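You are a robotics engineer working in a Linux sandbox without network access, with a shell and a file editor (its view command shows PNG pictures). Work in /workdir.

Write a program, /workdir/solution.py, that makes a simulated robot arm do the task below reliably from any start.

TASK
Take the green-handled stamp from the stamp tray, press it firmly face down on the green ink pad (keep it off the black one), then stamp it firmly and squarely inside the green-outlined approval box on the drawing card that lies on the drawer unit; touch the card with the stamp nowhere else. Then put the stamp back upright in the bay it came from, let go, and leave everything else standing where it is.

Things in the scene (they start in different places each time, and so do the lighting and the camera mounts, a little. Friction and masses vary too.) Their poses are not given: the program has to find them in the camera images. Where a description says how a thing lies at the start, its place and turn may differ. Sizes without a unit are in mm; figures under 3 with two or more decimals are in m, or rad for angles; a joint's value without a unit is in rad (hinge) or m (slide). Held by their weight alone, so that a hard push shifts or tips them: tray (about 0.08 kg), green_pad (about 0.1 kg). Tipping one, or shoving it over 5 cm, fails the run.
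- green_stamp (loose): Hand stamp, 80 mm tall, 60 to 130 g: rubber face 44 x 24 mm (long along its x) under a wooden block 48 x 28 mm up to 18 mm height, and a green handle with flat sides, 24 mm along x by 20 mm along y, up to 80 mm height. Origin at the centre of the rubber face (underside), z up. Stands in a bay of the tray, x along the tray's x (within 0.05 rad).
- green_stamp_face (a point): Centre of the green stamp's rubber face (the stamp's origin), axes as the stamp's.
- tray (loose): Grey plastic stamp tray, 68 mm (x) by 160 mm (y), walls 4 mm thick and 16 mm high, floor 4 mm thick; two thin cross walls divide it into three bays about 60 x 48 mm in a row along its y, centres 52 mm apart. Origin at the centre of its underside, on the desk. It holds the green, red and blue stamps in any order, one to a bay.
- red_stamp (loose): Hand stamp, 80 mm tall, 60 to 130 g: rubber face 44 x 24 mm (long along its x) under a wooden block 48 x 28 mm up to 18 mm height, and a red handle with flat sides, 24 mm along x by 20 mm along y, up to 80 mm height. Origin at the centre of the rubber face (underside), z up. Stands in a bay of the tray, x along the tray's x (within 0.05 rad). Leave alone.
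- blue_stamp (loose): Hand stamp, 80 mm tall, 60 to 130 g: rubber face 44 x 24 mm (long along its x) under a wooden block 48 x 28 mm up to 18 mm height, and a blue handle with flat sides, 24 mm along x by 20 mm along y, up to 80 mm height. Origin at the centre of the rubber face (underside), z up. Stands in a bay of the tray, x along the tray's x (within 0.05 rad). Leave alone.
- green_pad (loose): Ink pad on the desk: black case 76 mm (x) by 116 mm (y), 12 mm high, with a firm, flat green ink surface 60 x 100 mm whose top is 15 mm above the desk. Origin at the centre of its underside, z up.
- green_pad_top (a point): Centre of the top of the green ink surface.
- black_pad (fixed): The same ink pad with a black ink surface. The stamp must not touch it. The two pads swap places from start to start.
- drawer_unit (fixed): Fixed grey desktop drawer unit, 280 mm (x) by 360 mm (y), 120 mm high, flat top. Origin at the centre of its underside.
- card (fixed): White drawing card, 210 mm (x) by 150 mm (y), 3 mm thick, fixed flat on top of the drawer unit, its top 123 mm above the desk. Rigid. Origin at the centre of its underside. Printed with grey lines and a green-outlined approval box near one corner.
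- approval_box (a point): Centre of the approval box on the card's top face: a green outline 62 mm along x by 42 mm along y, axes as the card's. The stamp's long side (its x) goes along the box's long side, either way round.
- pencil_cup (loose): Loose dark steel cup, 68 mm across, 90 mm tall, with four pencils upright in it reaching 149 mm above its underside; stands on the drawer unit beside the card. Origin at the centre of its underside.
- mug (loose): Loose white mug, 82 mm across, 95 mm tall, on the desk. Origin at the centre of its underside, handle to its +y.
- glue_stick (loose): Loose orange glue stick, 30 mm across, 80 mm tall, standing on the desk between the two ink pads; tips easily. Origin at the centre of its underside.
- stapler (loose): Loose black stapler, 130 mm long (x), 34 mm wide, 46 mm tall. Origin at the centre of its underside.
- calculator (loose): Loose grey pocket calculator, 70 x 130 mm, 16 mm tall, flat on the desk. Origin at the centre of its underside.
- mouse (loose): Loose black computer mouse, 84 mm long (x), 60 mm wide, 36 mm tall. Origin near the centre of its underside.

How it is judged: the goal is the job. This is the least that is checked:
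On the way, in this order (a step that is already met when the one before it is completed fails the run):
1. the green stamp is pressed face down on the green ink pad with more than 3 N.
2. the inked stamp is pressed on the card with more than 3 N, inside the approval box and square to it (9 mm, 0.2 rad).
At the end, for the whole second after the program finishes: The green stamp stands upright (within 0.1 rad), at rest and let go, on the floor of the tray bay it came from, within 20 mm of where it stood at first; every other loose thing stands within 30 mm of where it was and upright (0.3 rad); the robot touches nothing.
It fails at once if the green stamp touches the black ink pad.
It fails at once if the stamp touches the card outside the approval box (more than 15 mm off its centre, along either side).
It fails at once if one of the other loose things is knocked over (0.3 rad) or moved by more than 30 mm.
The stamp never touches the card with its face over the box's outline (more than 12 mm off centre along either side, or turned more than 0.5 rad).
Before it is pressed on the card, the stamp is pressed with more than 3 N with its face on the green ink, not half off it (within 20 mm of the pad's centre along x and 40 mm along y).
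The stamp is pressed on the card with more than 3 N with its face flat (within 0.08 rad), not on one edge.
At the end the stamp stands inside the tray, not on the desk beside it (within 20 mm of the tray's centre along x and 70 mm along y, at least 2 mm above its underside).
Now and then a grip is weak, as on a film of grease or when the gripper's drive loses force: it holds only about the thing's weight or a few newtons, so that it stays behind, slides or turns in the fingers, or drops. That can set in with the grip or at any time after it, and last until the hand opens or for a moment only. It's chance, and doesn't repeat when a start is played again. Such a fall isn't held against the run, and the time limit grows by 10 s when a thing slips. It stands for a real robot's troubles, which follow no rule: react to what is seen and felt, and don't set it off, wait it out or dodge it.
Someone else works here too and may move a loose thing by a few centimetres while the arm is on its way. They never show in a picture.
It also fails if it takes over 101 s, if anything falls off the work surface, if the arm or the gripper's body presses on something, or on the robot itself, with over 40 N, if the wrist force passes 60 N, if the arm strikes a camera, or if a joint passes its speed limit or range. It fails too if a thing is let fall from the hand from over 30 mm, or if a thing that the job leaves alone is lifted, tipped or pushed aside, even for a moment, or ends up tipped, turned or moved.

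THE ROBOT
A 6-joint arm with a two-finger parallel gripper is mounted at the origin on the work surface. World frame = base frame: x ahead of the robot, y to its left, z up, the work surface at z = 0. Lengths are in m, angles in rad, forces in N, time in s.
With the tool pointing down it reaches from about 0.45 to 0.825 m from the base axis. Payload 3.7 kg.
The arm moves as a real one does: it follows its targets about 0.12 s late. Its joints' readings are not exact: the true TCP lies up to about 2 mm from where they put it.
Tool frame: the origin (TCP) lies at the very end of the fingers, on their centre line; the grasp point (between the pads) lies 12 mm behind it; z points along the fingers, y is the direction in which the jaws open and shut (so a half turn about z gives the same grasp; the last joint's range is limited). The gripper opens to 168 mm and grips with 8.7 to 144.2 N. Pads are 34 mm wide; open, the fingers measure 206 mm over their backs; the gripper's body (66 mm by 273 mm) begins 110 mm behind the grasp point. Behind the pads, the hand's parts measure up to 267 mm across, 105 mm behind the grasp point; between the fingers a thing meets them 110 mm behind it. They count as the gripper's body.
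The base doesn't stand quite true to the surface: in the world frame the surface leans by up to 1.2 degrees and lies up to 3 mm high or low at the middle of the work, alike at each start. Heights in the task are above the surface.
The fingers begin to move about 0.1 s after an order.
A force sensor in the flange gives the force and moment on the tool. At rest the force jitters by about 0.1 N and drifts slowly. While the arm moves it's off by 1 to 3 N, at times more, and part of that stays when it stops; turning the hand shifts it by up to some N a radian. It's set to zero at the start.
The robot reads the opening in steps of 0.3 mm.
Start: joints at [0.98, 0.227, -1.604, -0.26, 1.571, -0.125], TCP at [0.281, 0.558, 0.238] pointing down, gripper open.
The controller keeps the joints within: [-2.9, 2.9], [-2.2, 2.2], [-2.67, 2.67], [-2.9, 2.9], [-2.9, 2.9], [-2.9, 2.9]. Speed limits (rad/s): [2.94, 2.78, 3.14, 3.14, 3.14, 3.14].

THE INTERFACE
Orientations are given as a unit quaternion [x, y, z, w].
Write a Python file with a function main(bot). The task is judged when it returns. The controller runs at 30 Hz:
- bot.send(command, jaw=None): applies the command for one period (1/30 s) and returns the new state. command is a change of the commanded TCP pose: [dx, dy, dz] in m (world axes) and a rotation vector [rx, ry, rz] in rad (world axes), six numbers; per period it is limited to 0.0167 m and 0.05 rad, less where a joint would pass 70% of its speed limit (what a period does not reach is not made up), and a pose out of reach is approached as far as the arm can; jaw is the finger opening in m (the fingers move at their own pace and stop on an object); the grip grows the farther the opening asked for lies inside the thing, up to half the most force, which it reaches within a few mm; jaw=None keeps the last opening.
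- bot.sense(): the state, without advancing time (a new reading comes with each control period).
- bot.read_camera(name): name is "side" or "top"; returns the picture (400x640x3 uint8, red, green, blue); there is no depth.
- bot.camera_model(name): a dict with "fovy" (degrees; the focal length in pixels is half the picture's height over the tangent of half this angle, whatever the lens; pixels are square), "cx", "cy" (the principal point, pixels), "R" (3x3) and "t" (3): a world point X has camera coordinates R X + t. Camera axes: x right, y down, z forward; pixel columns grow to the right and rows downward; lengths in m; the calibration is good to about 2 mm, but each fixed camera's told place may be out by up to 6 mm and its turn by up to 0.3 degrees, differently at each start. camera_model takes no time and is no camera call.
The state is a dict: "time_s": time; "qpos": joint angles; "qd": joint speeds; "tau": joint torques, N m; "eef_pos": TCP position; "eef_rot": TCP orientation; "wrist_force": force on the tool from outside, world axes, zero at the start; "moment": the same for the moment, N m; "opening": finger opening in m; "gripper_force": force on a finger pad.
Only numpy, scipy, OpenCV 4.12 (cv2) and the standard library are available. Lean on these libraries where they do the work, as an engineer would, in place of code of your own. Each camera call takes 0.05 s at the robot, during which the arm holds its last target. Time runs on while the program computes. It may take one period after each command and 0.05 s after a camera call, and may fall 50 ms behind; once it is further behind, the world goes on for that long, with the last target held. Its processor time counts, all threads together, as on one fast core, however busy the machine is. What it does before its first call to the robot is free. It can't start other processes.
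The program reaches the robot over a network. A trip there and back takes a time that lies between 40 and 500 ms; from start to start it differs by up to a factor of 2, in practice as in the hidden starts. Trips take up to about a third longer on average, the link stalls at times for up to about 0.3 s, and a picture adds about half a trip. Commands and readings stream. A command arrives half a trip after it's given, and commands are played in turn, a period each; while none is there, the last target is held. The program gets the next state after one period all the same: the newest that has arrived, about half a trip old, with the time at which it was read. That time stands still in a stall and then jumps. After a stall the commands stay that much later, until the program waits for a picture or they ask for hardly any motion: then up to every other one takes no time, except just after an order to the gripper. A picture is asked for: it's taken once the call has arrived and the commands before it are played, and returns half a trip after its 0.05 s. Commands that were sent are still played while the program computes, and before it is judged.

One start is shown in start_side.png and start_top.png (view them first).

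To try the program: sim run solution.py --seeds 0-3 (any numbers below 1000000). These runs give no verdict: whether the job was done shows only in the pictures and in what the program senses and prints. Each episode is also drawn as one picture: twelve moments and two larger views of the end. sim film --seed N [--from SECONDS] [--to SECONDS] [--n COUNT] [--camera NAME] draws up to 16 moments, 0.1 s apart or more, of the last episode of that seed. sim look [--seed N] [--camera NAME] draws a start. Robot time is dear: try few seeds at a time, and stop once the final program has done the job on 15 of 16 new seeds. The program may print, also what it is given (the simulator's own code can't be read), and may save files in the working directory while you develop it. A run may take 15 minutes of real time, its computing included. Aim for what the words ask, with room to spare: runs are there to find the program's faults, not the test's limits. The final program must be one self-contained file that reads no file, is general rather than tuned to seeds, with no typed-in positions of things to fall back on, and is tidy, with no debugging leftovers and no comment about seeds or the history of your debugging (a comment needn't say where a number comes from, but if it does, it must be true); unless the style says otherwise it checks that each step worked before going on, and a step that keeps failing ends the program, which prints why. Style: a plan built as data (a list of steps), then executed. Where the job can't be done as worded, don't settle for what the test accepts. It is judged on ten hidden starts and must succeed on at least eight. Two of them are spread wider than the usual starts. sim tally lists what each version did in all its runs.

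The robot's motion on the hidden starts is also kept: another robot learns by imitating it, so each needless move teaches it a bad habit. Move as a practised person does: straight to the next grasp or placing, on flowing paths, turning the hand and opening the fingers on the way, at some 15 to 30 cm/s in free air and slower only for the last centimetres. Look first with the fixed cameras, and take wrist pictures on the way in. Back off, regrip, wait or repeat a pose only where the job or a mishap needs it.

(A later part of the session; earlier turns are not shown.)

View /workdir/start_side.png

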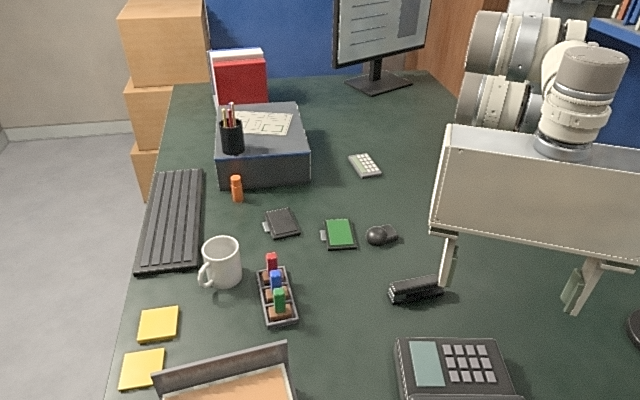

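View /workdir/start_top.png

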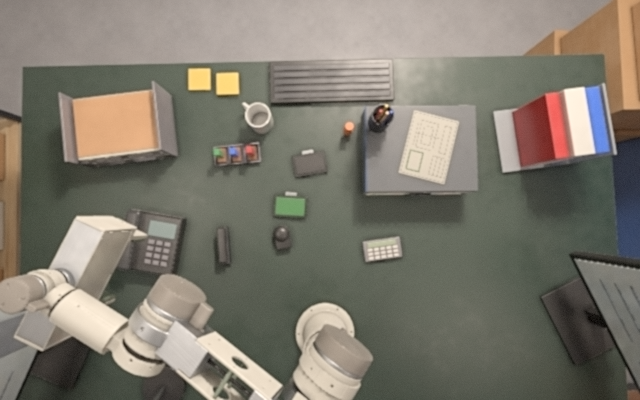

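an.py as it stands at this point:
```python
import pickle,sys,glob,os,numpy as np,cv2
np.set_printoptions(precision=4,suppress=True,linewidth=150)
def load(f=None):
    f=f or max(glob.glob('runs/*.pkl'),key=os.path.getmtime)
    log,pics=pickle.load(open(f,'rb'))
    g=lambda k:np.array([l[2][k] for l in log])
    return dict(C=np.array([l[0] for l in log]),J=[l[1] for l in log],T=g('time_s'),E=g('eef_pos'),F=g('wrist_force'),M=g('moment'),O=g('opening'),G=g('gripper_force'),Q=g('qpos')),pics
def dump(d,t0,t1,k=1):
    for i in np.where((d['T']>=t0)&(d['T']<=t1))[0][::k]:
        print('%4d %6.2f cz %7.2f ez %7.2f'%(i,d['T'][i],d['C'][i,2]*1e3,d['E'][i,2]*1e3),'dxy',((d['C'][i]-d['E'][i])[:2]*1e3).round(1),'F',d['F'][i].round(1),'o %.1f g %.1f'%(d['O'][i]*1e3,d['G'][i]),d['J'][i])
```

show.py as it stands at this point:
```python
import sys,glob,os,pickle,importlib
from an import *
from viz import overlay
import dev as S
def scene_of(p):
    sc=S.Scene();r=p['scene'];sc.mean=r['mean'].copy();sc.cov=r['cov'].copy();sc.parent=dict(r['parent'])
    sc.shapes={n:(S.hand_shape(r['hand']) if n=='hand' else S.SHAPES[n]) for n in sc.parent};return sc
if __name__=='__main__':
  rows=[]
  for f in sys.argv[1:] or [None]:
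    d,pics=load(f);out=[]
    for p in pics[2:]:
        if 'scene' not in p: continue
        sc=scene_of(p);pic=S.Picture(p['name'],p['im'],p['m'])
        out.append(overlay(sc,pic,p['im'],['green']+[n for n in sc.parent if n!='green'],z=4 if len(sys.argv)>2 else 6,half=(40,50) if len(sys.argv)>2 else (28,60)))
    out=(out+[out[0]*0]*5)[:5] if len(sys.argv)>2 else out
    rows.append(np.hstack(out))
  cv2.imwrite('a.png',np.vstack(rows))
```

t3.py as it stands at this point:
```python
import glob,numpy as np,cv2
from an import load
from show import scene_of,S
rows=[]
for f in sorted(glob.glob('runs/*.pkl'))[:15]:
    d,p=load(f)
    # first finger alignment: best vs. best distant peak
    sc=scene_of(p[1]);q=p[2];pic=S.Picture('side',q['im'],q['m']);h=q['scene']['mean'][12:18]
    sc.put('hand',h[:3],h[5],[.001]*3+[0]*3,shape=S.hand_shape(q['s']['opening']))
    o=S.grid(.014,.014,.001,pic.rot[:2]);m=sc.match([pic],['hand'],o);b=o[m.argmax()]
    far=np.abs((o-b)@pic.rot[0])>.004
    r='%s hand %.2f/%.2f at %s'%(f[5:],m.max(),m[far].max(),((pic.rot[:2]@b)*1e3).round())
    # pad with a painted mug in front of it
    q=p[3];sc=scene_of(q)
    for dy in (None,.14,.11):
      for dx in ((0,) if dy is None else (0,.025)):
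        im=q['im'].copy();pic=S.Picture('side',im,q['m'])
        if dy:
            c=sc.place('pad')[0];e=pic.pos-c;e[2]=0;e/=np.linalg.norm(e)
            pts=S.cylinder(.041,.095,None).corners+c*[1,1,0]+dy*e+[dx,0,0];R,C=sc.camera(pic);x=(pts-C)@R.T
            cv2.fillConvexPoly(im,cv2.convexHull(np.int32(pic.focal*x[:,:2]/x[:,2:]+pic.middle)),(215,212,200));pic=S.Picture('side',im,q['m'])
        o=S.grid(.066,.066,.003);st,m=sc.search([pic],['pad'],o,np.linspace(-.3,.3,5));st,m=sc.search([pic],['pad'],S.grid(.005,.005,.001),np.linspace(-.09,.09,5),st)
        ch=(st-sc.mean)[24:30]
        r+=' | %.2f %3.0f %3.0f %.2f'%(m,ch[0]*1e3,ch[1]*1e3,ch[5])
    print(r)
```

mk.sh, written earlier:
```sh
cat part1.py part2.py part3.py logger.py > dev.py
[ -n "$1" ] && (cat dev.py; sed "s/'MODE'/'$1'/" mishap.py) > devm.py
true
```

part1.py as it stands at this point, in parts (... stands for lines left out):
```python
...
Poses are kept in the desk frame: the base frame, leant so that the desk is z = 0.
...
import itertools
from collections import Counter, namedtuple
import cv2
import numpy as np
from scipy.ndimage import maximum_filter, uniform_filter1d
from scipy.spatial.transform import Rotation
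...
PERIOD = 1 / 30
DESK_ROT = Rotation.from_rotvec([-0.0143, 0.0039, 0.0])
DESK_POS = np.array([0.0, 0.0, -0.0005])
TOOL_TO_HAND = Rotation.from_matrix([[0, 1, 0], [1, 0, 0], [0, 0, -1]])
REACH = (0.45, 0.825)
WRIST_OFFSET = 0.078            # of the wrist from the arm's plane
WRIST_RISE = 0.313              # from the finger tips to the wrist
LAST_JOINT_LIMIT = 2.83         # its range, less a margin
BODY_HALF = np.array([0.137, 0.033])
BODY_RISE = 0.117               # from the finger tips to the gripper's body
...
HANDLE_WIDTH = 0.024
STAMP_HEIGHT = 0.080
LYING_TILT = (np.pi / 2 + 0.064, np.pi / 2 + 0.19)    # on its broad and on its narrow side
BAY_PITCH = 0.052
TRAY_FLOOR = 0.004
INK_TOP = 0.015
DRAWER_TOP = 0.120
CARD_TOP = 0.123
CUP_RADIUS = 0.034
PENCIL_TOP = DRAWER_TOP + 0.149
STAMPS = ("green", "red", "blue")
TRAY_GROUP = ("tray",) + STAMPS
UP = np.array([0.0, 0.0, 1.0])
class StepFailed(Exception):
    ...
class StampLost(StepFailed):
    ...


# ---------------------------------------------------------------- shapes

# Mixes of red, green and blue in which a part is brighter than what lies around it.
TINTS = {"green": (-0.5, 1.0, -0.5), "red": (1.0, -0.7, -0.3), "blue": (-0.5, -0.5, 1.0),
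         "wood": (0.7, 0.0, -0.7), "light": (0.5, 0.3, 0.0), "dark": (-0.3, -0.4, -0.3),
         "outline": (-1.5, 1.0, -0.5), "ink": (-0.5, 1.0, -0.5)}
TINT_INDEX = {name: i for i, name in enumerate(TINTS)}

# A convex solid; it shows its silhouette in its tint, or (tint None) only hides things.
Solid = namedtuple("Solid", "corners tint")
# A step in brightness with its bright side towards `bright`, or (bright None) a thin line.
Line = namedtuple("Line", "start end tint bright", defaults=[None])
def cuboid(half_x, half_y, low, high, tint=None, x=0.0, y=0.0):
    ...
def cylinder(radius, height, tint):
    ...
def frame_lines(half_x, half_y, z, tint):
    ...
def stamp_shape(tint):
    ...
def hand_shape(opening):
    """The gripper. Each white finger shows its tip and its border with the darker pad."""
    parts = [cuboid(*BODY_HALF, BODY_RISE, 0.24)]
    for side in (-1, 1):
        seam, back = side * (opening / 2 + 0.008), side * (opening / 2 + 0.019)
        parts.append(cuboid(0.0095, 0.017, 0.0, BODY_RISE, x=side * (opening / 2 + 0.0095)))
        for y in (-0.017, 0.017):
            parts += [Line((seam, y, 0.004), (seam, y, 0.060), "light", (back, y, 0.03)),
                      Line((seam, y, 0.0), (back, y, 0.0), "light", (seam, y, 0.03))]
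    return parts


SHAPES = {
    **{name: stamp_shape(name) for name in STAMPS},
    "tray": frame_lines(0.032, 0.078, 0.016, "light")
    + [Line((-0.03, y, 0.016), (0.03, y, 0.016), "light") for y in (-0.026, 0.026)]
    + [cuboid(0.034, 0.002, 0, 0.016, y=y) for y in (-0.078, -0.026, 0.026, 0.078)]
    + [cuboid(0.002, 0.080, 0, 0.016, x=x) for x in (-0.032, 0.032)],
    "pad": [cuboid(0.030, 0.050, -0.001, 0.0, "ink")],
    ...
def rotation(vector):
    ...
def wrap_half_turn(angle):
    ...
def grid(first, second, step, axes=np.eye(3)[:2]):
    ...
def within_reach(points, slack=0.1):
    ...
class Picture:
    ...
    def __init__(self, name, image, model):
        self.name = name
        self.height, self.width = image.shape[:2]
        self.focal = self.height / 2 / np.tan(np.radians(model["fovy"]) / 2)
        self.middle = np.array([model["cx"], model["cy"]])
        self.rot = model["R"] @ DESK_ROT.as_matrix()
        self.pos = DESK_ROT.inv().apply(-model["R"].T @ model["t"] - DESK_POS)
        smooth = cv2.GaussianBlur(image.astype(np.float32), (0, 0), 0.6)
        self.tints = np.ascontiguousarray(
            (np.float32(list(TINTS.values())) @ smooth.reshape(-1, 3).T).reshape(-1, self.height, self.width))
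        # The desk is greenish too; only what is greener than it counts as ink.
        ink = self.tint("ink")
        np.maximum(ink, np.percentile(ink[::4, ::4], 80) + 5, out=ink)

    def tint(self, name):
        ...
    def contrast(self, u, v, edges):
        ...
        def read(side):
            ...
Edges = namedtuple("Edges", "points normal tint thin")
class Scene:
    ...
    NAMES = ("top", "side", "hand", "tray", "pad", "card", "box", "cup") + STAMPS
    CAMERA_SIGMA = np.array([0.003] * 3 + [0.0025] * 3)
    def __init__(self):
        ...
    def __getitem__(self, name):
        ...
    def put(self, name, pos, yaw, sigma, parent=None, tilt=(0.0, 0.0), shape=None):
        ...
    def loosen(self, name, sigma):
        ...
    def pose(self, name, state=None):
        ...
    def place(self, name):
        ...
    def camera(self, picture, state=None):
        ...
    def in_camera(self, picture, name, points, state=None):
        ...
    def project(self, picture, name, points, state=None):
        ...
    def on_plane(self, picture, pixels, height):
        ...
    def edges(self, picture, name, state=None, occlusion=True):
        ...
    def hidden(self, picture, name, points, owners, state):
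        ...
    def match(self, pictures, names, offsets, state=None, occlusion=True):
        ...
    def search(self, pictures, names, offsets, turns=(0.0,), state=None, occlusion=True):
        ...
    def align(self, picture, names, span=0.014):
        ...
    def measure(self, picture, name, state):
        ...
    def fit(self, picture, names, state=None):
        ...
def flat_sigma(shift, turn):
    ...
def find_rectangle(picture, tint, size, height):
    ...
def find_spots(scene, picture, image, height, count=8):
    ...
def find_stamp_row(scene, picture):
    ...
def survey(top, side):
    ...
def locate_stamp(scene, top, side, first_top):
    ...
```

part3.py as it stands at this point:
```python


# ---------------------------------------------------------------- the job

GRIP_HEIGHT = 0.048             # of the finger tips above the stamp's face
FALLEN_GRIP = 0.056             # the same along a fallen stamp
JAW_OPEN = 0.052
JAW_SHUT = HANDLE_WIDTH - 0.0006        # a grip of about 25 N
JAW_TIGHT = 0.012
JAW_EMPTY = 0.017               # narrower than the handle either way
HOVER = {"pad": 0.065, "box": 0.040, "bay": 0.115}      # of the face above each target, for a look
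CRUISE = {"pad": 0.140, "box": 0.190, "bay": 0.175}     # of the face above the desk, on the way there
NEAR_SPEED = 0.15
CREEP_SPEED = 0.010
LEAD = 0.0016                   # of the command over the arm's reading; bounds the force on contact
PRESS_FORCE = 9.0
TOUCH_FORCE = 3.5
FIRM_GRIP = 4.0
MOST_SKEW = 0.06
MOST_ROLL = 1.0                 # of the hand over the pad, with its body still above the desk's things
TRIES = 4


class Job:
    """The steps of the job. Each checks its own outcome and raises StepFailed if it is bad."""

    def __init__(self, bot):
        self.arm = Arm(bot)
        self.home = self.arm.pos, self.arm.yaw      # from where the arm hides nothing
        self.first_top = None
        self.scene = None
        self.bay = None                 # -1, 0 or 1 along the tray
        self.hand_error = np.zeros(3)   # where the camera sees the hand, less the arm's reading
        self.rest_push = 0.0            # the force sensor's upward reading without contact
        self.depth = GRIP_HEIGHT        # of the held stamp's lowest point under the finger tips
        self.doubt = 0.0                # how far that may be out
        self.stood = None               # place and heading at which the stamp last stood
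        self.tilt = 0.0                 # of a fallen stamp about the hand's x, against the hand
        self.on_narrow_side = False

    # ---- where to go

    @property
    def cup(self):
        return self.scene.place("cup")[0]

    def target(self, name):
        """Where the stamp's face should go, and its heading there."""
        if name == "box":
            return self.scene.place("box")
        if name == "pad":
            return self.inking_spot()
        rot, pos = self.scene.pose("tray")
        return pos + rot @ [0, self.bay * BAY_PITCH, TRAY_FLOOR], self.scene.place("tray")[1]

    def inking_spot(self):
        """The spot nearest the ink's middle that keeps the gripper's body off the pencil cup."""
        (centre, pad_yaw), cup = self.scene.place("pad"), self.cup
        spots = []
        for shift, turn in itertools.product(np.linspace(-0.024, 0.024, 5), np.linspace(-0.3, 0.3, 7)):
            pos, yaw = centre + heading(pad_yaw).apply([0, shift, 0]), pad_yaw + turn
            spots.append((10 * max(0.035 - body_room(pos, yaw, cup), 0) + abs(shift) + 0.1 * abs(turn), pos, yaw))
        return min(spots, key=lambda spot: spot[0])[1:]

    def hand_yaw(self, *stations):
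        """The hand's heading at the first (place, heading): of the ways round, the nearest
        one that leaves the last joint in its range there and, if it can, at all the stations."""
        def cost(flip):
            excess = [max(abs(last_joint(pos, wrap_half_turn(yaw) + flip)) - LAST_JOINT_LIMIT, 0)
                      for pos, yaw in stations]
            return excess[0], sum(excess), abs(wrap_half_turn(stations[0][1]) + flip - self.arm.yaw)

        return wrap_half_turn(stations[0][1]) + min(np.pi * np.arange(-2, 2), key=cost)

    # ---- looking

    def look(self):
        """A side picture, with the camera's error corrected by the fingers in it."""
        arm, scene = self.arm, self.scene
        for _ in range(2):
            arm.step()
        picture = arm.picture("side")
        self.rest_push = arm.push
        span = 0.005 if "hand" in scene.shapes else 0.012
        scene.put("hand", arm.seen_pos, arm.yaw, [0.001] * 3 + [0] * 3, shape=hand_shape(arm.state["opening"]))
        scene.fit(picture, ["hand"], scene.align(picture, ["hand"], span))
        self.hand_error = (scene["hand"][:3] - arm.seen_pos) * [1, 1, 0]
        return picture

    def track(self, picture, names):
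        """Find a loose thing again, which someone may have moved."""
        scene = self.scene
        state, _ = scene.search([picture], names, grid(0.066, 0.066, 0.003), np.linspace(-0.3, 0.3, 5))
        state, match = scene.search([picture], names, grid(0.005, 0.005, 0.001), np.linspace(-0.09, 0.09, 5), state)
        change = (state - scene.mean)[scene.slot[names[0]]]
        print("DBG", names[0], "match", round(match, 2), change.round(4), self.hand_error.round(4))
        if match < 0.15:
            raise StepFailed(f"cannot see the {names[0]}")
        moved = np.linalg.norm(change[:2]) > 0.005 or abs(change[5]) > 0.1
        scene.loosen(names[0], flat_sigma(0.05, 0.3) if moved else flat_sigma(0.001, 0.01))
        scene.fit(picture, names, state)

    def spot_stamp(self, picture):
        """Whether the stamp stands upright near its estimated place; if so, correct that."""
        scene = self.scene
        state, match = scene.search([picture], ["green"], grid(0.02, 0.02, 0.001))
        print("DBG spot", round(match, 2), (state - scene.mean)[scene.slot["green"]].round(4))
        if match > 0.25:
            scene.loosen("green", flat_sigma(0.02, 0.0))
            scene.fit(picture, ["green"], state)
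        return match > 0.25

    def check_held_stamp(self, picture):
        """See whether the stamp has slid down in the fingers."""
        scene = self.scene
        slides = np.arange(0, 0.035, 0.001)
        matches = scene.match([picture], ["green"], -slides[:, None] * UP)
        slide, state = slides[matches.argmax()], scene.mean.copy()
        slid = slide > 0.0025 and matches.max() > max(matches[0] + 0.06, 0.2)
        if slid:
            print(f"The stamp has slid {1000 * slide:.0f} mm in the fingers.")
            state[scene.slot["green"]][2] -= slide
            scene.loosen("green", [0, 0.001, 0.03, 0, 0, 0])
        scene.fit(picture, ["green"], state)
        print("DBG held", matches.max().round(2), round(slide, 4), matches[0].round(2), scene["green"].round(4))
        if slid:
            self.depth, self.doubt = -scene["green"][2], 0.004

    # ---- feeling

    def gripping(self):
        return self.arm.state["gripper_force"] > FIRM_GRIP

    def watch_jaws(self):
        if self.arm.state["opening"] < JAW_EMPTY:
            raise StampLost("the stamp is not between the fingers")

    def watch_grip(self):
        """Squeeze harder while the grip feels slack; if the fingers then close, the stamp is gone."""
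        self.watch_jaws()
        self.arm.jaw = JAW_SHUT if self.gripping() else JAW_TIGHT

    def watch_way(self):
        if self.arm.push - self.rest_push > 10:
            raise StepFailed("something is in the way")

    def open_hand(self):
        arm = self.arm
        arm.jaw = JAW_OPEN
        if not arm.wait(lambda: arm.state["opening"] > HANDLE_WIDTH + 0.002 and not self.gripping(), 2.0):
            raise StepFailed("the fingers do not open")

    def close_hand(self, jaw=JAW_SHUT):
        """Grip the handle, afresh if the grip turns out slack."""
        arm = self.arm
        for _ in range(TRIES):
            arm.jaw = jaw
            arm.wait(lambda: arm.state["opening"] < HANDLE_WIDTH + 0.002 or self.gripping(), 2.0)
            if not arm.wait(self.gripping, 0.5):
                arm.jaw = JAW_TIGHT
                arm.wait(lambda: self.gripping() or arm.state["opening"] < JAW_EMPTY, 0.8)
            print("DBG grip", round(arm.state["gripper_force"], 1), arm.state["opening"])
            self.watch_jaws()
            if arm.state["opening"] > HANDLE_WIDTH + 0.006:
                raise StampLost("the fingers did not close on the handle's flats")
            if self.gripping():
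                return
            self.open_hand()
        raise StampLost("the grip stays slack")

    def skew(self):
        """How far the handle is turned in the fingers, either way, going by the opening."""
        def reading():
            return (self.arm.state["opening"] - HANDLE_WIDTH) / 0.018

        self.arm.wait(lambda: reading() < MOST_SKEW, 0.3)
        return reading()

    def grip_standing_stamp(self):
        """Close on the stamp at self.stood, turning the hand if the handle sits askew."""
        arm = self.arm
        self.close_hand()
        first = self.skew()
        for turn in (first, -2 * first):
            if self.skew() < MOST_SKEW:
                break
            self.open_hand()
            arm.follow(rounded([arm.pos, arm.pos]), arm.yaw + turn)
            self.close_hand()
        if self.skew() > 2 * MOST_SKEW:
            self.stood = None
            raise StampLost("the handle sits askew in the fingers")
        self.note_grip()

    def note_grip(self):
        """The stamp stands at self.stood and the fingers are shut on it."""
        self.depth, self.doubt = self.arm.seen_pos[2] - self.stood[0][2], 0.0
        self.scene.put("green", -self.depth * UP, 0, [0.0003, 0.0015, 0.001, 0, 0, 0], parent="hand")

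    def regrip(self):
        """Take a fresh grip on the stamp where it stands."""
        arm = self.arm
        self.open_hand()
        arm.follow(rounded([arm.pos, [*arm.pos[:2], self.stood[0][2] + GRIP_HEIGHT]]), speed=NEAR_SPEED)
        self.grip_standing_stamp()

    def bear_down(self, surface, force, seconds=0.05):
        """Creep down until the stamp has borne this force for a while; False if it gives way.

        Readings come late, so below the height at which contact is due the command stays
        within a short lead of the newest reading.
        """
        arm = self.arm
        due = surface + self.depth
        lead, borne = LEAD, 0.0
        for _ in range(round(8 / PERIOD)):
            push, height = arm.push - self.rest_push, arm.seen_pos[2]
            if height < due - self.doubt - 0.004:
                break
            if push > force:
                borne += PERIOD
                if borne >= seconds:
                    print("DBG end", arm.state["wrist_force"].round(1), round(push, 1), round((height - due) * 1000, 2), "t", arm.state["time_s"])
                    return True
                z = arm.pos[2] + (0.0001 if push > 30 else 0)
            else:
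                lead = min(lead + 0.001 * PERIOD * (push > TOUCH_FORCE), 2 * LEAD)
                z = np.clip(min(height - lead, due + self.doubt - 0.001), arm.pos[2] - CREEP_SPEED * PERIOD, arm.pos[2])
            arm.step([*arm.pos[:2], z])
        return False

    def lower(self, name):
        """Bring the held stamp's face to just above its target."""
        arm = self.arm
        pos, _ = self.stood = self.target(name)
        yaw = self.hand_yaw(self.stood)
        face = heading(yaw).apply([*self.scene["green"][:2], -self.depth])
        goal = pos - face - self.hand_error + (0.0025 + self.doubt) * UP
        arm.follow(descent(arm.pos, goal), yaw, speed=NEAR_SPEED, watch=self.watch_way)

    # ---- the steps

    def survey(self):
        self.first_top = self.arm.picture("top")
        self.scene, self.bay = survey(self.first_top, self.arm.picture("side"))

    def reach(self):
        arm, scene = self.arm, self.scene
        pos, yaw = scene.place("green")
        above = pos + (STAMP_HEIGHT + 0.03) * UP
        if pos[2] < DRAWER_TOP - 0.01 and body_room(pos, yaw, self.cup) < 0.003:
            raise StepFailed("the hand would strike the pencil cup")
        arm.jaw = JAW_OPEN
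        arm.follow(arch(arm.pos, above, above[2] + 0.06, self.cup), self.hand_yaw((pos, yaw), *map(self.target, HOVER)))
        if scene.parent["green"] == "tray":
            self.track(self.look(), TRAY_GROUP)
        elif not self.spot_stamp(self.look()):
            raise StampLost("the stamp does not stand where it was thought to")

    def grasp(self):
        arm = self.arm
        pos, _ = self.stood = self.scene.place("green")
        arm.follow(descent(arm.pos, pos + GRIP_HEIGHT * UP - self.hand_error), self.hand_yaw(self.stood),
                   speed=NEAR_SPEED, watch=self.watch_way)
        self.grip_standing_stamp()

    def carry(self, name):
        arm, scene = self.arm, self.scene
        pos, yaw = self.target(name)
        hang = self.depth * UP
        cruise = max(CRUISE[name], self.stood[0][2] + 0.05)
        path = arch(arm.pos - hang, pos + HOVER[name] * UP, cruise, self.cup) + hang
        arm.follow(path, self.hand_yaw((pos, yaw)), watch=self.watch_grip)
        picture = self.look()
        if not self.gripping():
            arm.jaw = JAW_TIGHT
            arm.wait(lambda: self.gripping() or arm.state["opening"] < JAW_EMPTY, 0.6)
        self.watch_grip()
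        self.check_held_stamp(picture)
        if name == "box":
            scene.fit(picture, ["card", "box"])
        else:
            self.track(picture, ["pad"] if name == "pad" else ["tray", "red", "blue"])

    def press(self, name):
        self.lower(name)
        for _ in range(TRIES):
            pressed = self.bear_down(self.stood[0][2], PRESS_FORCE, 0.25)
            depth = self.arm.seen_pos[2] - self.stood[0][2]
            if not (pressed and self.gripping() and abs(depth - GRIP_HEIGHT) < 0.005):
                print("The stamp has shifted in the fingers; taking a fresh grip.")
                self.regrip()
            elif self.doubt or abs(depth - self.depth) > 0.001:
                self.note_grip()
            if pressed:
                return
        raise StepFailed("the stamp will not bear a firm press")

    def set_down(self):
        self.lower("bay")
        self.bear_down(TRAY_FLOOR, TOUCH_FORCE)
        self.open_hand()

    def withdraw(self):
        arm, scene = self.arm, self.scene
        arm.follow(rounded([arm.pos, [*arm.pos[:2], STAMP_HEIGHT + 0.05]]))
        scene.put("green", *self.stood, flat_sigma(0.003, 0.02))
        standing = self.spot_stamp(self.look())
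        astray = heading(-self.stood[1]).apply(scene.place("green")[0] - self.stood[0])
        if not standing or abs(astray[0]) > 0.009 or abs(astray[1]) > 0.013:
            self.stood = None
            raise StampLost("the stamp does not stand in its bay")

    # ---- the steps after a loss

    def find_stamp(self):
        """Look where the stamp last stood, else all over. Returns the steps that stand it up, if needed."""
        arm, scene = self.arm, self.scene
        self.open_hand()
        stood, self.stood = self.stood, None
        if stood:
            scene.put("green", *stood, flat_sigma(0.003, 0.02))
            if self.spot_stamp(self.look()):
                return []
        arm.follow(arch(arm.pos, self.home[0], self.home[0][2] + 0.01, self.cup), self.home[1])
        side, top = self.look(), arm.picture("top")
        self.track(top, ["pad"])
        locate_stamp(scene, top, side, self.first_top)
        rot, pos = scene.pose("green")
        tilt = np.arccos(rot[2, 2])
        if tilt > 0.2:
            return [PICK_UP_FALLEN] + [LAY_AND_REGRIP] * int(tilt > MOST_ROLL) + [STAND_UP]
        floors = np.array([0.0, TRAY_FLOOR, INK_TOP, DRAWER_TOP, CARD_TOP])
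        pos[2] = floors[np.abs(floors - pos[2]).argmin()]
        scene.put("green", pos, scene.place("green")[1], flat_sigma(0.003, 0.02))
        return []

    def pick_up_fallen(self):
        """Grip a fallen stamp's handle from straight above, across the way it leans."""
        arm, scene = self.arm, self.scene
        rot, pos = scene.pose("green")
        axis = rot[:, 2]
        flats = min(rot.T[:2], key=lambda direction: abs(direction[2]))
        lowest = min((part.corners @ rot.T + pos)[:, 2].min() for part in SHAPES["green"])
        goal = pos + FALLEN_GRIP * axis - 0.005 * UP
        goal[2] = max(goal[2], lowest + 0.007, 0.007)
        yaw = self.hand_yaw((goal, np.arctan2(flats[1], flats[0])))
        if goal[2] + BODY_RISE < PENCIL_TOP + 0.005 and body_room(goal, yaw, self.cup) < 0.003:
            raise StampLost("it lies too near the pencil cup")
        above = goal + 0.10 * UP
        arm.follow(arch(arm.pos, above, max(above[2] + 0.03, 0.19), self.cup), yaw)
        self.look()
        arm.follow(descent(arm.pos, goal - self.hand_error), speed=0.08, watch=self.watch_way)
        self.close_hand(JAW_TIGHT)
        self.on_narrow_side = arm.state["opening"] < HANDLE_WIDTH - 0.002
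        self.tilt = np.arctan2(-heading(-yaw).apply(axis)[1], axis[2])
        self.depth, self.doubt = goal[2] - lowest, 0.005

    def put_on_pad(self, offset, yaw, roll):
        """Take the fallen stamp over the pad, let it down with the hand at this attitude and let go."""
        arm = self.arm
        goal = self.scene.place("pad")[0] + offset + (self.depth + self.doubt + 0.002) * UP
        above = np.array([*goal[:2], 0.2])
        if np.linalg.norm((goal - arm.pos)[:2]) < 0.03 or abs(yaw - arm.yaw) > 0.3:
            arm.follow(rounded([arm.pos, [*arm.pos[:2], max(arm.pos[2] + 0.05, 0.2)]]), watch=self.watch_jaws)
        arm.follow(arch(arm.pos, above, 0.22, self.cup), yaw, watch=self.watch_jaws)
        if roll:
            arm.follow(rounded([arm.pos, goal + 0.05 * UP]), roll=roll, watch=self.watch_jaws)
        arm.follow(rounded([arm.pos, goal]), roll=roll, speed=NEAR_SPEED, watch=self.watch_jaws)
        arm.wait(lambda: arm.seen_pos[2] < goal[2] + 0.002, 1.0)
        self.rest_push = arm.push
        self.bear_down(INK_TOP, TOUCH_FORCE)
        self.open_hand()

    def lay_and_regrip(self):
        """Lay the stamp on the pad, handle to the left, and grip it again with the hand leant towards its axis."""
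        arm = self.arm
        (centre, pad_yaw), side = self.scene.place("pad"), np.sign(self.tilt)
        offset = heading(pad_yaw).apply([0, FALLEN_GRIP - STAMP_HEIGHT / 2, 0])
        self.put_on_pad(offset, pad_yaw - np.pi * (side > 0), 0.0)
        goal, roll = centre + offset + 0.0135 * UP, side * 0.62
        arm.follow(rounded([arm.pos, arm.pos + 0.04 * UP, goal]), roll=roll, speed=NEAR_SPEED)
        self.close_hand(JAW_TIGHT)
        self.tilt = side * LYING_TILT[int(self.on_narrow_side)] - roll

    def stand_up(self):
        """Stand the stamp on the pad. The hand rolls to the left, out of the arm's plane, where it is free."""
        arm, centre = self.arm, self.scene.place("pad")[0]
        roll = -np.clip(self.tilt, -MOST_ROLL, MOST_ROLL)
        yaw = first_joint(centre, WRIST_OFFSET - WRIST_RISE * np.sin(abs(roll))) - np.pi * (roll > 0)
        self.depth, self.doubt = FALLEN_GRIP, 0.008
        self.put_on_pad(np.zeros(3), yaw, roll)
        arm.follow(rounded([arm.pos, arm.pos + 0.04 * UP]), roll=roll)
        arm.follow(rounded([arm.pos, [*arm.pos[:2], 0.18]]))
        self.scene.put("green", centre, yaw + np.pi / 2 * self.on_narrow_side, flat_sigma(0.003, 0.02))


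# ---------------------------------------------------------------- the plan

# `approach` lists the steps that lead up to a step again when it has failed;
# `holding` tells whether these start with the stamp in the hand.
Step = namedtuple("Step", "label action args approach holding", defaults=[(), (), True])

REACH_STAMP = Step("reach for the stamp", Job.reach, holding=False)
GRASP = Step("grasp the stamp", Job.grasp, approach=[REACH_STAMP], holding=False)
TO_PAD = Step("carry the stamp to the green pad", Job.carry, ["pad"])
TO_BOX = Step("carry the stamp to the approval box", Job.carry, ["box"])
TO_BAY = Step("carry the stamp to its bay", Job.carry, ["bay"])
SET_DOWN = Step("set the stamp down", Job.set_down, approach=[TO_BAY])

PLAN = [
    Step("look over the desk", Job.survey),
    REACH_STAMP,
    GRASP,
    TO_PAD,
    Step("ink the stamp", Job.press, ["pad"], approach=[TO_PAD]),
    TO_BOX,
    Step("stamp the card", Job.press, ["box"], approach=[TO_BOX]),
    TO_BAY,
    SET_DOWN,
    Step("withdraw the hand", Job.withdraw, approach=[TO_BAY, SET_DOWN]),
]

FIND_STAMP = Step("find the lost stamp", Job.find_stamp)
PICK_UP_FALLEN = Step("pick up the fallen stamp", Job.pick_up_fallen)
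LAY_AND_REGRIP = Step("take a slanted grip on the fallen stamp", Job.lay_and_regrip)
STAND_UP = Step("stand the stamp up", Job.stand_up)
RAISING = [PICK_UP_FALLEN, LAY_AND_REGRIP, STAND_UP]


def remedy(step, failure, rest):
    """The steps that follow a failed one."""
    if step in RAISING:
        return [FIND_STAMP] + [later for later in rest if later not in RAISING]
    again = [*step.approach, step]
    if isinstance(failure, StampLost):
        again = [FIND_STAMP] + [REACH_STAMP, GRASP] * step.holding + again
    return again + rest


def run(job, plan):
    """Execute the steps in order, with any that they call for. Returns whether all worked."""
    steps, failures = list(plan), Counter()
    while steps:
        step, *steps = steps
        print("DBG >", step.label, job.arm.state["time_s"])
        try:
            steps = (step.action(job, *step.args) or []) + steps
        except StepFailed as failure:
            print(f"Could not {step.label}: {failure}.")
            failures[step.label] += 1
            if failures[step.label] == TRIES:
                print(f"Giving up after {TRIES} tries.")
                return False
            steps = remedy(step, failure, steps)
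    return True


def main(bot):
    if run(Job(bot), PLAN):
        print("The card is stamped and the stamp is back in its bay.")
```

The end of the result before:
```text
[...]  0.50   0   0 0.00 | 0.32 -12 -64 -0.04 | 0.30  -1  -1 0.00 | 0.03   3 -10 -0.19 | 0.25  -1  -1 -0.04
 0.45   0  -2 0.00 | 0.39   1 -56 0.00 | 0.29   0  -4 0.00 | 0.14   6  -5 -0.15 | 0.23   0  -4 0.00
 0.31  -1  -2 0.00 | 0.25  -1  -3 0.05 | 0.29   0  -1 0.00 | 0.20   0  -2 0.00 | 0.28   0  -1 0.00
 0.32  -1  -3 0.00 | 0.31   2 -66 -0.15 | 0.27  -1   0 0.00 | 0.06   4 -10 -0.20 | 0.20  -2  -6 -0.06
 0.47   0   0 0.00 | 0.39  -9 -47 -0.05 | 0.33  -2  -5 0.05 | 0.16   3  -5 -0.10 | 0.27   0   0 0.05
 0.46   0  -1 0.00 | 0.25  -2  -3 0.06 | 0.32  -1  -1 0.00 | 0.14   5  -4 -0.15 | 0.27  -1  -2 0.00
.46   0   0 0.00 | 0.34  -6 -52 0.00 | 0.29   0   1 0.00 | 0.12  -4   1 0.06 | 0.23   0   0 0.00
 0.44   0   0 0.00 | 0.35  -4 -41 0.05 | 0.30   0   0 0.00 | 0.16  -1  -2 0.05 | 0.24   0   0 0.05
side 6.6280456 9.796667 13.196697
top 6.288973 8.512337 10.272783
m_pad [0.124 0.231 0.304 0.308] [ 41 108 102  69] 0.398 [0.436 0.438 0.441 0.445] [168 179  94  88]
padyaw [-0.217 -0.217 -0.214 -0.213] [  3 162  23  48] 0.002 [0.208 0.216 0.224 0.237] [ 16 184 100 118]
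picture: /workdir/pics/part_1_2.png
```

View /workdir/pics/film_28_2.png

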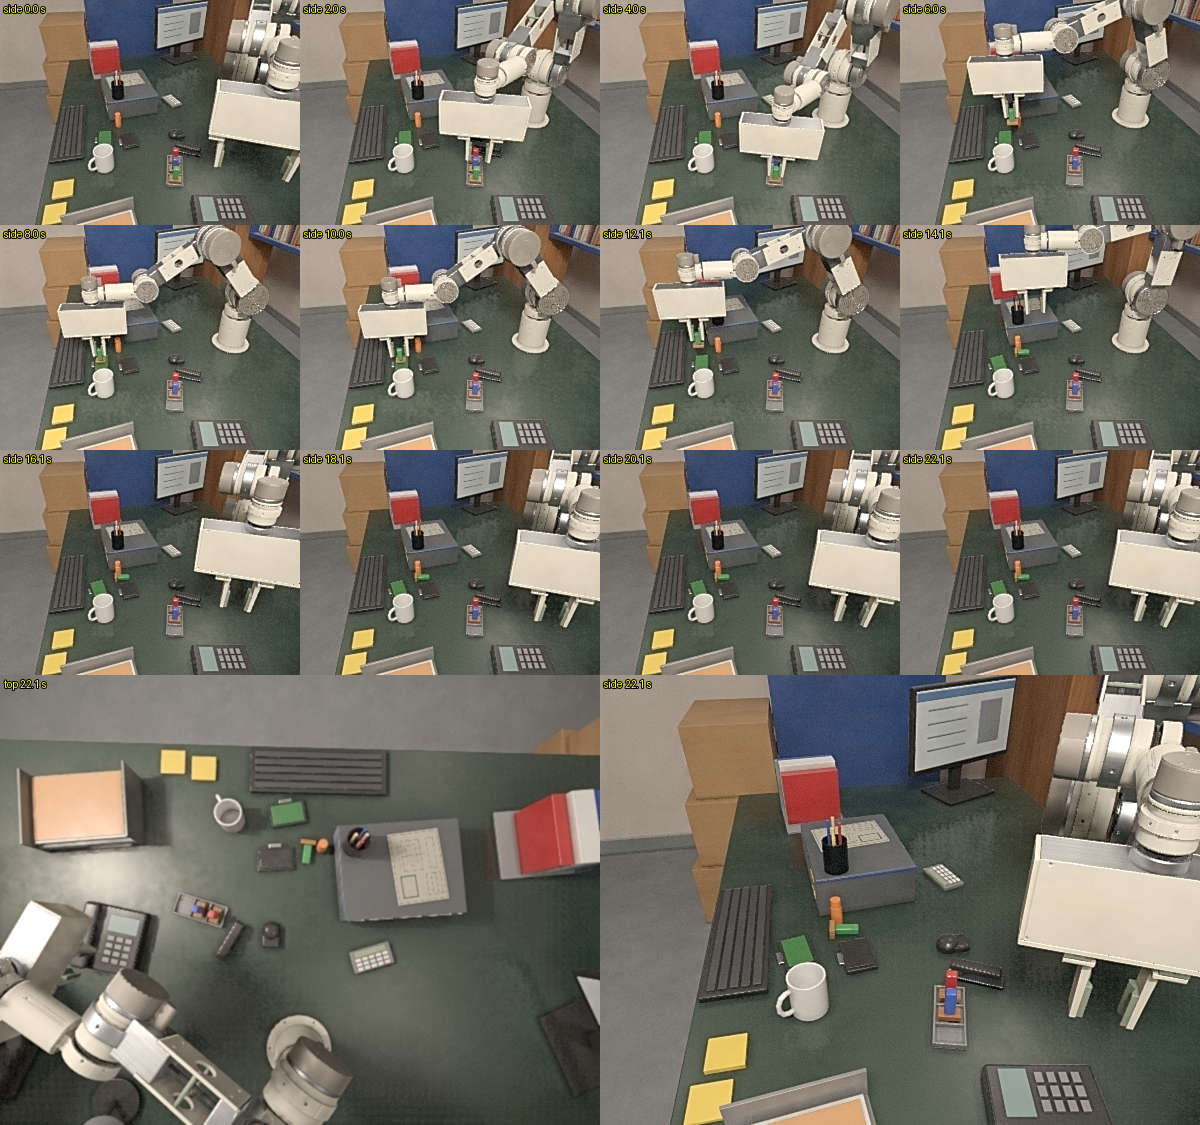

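```bash
cd /workdir; cat > t4.py <<'E'
import glob,numpy as np,cv2
from an import load
from show import scene_of,S,overlay
out=[]
for f in ('r214560847','r215399330','r215412201'):
    d,p=load('runs/%s.pkl'%f);q=p[3];sc=scene_of(q);im=q['im'].copy();pic=S.Picture('side',im,q['m'])
    c=sc.place('pad')[0];e=pic.pos-c;e[2]=0;e/=np.linalg.norm(e)
    pts=S.cylinder(.041,.095,None).corners+c*[1,1,0]+.14*e;R,C=sc.camera(pic);x=(pts-C)@R.T
    cv2.fillConvexPoly(im,cv2.convexHull(np.int32(pic.focal*x[:,:2]/x[:,2:]+pic.middle)),(215,212,200));pic=S.Picture('side',im,q['m'])
    st,m=sc.search([pic],['pad'],S.grid(.066,.066,.003),np.linspace(-.3,.3,5));st2,m2=sc.search([pic],['pad'],S.grid(.005,.005,.001),np.linspace(-.09,.09,5),st)
    print(m,m2,sc.match([pic],['pad'],np.zeros((1,3))))
    out.append(overlay(sc,pic,im,['pad'],state=st2,z=6))
cv2.imwrite('a.png',np.hstack(out))
E
python3 t4.py
```

View /workdir/a.png

```text
0.2874518562765682 0.39600347435992694 [0.2812]
0.2597832525930097 0.3944610868181501 [0.2326]
0.3013870485367314 0.3909785406930106 [0.248]
```

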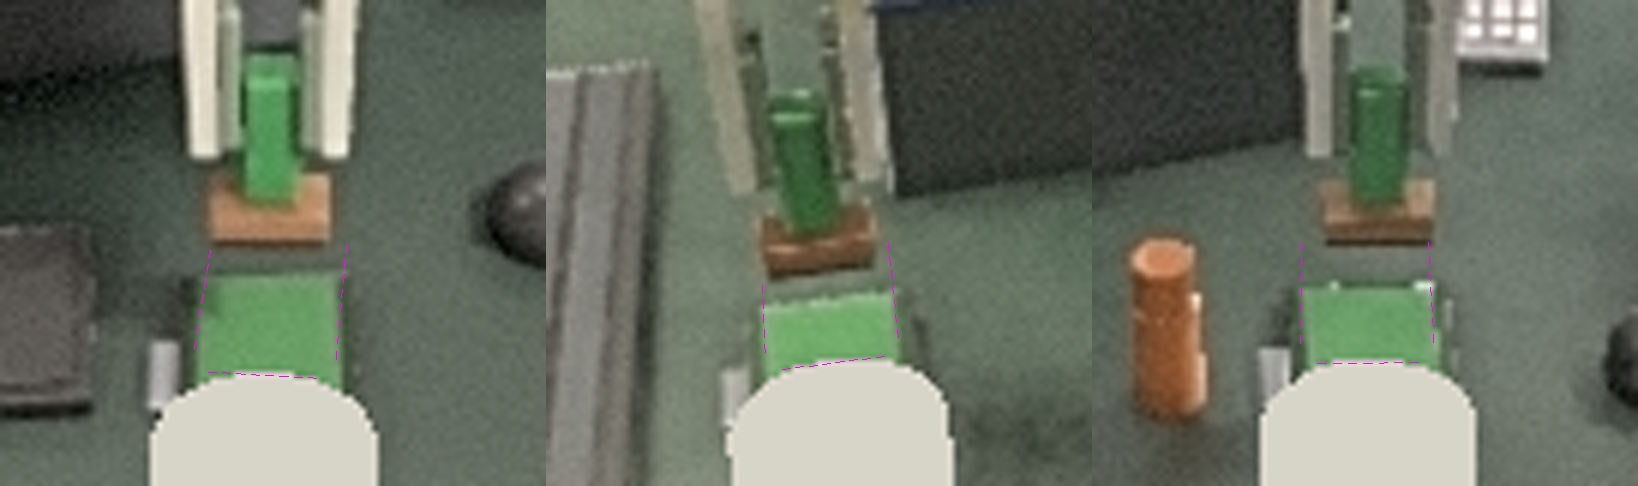

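```bash
cd /workdir; python3 - <<'E'
def rep(a,b):
    global s
    assert a in s,a
    s=s.replace(a,b)
s=open('part1.py').read()
rep(''', "ink": (-0.5, 1.0, -0.5)}''','}')
rep('''        # The desk is greenish too; only what is greener than it counts as ink.
        ink = self.tint("ink")
        np.maximum(ink, np.percentile(ink[::4, ::4], 80) + 5, out=ink)
''','')
rep('''    "pad": [cuboid(0.030, 0.050, -0.001, 0.0, "ink")],''','''    # The ink is both greener and lighter than its case; a white thing in front of it fakes only one of these.
    "pad": [cuboid(0.030, 0.050, -0.001, 0.0, tint) for tint in ("green", "light")],''')
open('part1.py','w').write(s)
s=open('part3.py').read()
rep('"pad": 0.065','"pad": 0.070')
rep("if match < 0.15:","if match < 0.12:")
open('part3.py','w').write(s)
E
sh mk.sh; python3 t3.py | cut -c44-; sed -i 's/(215,212,200)/(140,138,130)/' t3.py; echo; python3 t3.py | cut -c44-;  OMP_NUM_THREADS=1 python3 t2.py | grep -E "m_pad|padyaw"
```

```text
| 0.54   0  -1 0.00 | 0.35  -1  -4 0.00 | 0.38  -1  -2 0.05 | 0.24  -7  -4 0.19 | 0.32  -1  -3 0.00
| 0.55  -1  -3 0.00 | 0.29  -5  -5 0.15 | 0.36  -2  -4 0.05 | 0.18 -11 -11 0.19 | 0.31  -2  -2 0.05
0.59  -1  -2 0.00 | 0.31  -3  -6 0.10 | 0.39  -1  -4 0.00 | 0.20 -10  -9 0.19 | 0.33  -2  -3 0.00
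| 0.40   0  -4 0.00 | 0.33   0  -5 -0.04 | 0.34  -1  -5 0.00 | 0.25   8  -7 -0.30 | 0.29  -1  -5 0.00
| 0.53   0  -2 0.05 | 0.31  -2  -4 0.10 | 0.35   0  -4 0.00 | 0.21  13  -4 -0.26 | 0.30  -1  -2 0.05
| 0.53   0  -3 0.00 | 0.28  -3  -6 0.15 | 0.33  -1  -3 0.00 | 0.20 -11  -8 0.21 | 0.28  -1  -5 0.00
| 0.36   0  -4 0.00 | 0.35   0  -4 0.00 | 0.35   0  -4 0.00 | 0.25   6  -4 -0.26 | 0.29   0  -4 0.00
| 0.58   0  -1 0.00 | 0.30  -5  -6 0.15 | 0.37  -1  -3 0.05 | 0.19 -12  -8 0.26 | 0.31  -2  -2 0.05
| 0.50   0  -3 0.00 | 0.31   0 -23 0.00 | 0.33   0  -5 0.00 | 0.20   0 -23 0.00 | 0.26  -1  -4 0.00
| 0.37  -1  -2 0.05 | 0.30  -1  -4 0.00 | 0.34  -1  -4 0.00 | 0.24  -9  -3 0.26 | 0.33   0  -3 0.00
| 0.45   0  -3 0.00 | 0.28  -1  -5 0.05 | 0.35   0  -3 0.00 | 0.18  -9  -9 0.19 | 0.29   0  -4 0.00
| 0.52  -1  -2 0.00 | 0.30  -7 -30 -0.05 | 0.33  -2  -2 0.00 | 0.22  -3 -32 -0.24 | 0.28  -1  -2 0.00
| 0.52   0  -2 0.00 | 0.31  -2  -2 0.09 | 0.36  -1  -2 0.05 | 0.22  -8  -3 0.26 | 0.30  -1  -3 0.00
0.54   0  -1 0.00 | 0.30   0  -3 0.00 | 0.35   0  -2 0.00 | 0.22   9  -7 -0.30 | 0.29  -1  -2 0.00
| 0.50   0  -2 0.00 | 0.32  -1  -3 0.05 | 0.35  -1  -4 0.00 | 0.22  -8  -4 0.26 | 0.29  -1  -3 0.00

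| 0.54   0  -1 0.00 | 0.35  -1  -4 0.00 | 0.39  -1  -5 0.00 | 0.22  -1  -5 0.00 | 0.32  -1  -2 0.05
| 0.55  -1  -3 0.00 | 0.27  -5  -5 0.15 | 0.36  -2  -3 0.05 | 0.14 -12 -10 0.19 | 0.30  -2  -2 0.05
0.59  -1  -2 0.00 | 0.29  -3  -6 0.10 | 0.39  -1  -4 0.00 | 0.16  -9 -10 0.24 | 0.32  -2  -4 0.00
| 0.40   0  -4 0.00 | 0.32  -1  -5 0.00 | 0.34  -1  -5 0.00 | 0.22   8  -7 -0.30 | 0.29  -1  -5 0.00
| 0.53   0  -2 0.05 | 0.30  -2  -5 0.10 | 0.36  -1  -2 0.05 | 0.17  13  -4 -0.26 | 0.30  -1  -2 0.05
| 0.53   0  -3 0.00 | 0.27   1  -6 -0.04 | 0.33  -1  -4 0.00 | 0.16  -9  -9 0.21 | 0.28  -1  -5 0.00
| 0.36   0  -4 0.00 | 0.34   0  -4 0.00 | 0.36   0  -5 0.00 | 0.24   0  -4 0.00 | 0.28  -1  -4 0.00
| 0.58   0  -1 0.00 | 0.29  -5  -6 0.15 | 0.37  -2  -3 0.05 | 0.15 -12  -9 0.19 | 0.31  -2  -2 0.05
| 0.50   0  -3 0.00 | 0.30   0 -24 0.00 | 0.32   0  -5 0.00 | 0.19  -1 -22 0.06 | 0.26   0  -4 0.00
| 0.37  -1  -2 0.05 | 0.29  -1  -5 0.00 | 0.33  -1  -4 0.00 | 0.24  -3  -4 0.09 | 0.33  -1  -3 0.00
| 0.45   0  -3 0.00 | 0.26   0  -4 0.00 | 0.36   0  -3 0.00 | 0.12  11 -52 0.39 | 0.27   0  -3 0.00
| 0.52  -1  -2 0.00 | 0.30  -7 -30 -0.05 | 0.35  -1  -2 0.00 | 0.21  -4 -32 -0.24 | 0.28  -1  -2 0.00
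| 0.52   0  -2 0.00 | 0.30  -2  -2 0.09 | 0.36  -1  -2 0.05 | 0.19  -8  -4 0.26 | 0.31   0  -2 0.00
0.54   0  -1 0.00 | 0.29   0  -3 0.00 | 0.34   0  -2 0.00 | 0.19   9  -7 -0.30 | 0.28  -1  -2 0.00
| 0.50   0  -2 0.00 | 0.31  -1  -3 0.05 | 0.35  -1  -3 0.05 | 0.19  -8  -5 0.26 | 0.28  -1  -2 0.05
m_pad [0.326 0.351 0.353 0.365] [115  41 108 127] 0.448 [0.486 0.487 0.491 0.521] [159 168  76 104]
padyaw [-0.214 -0.214 -0.212 -0.212] [ 23   3  48 162] 0.001 [0.211 0.212 0.23  0.235] [184  16 100 118]
```

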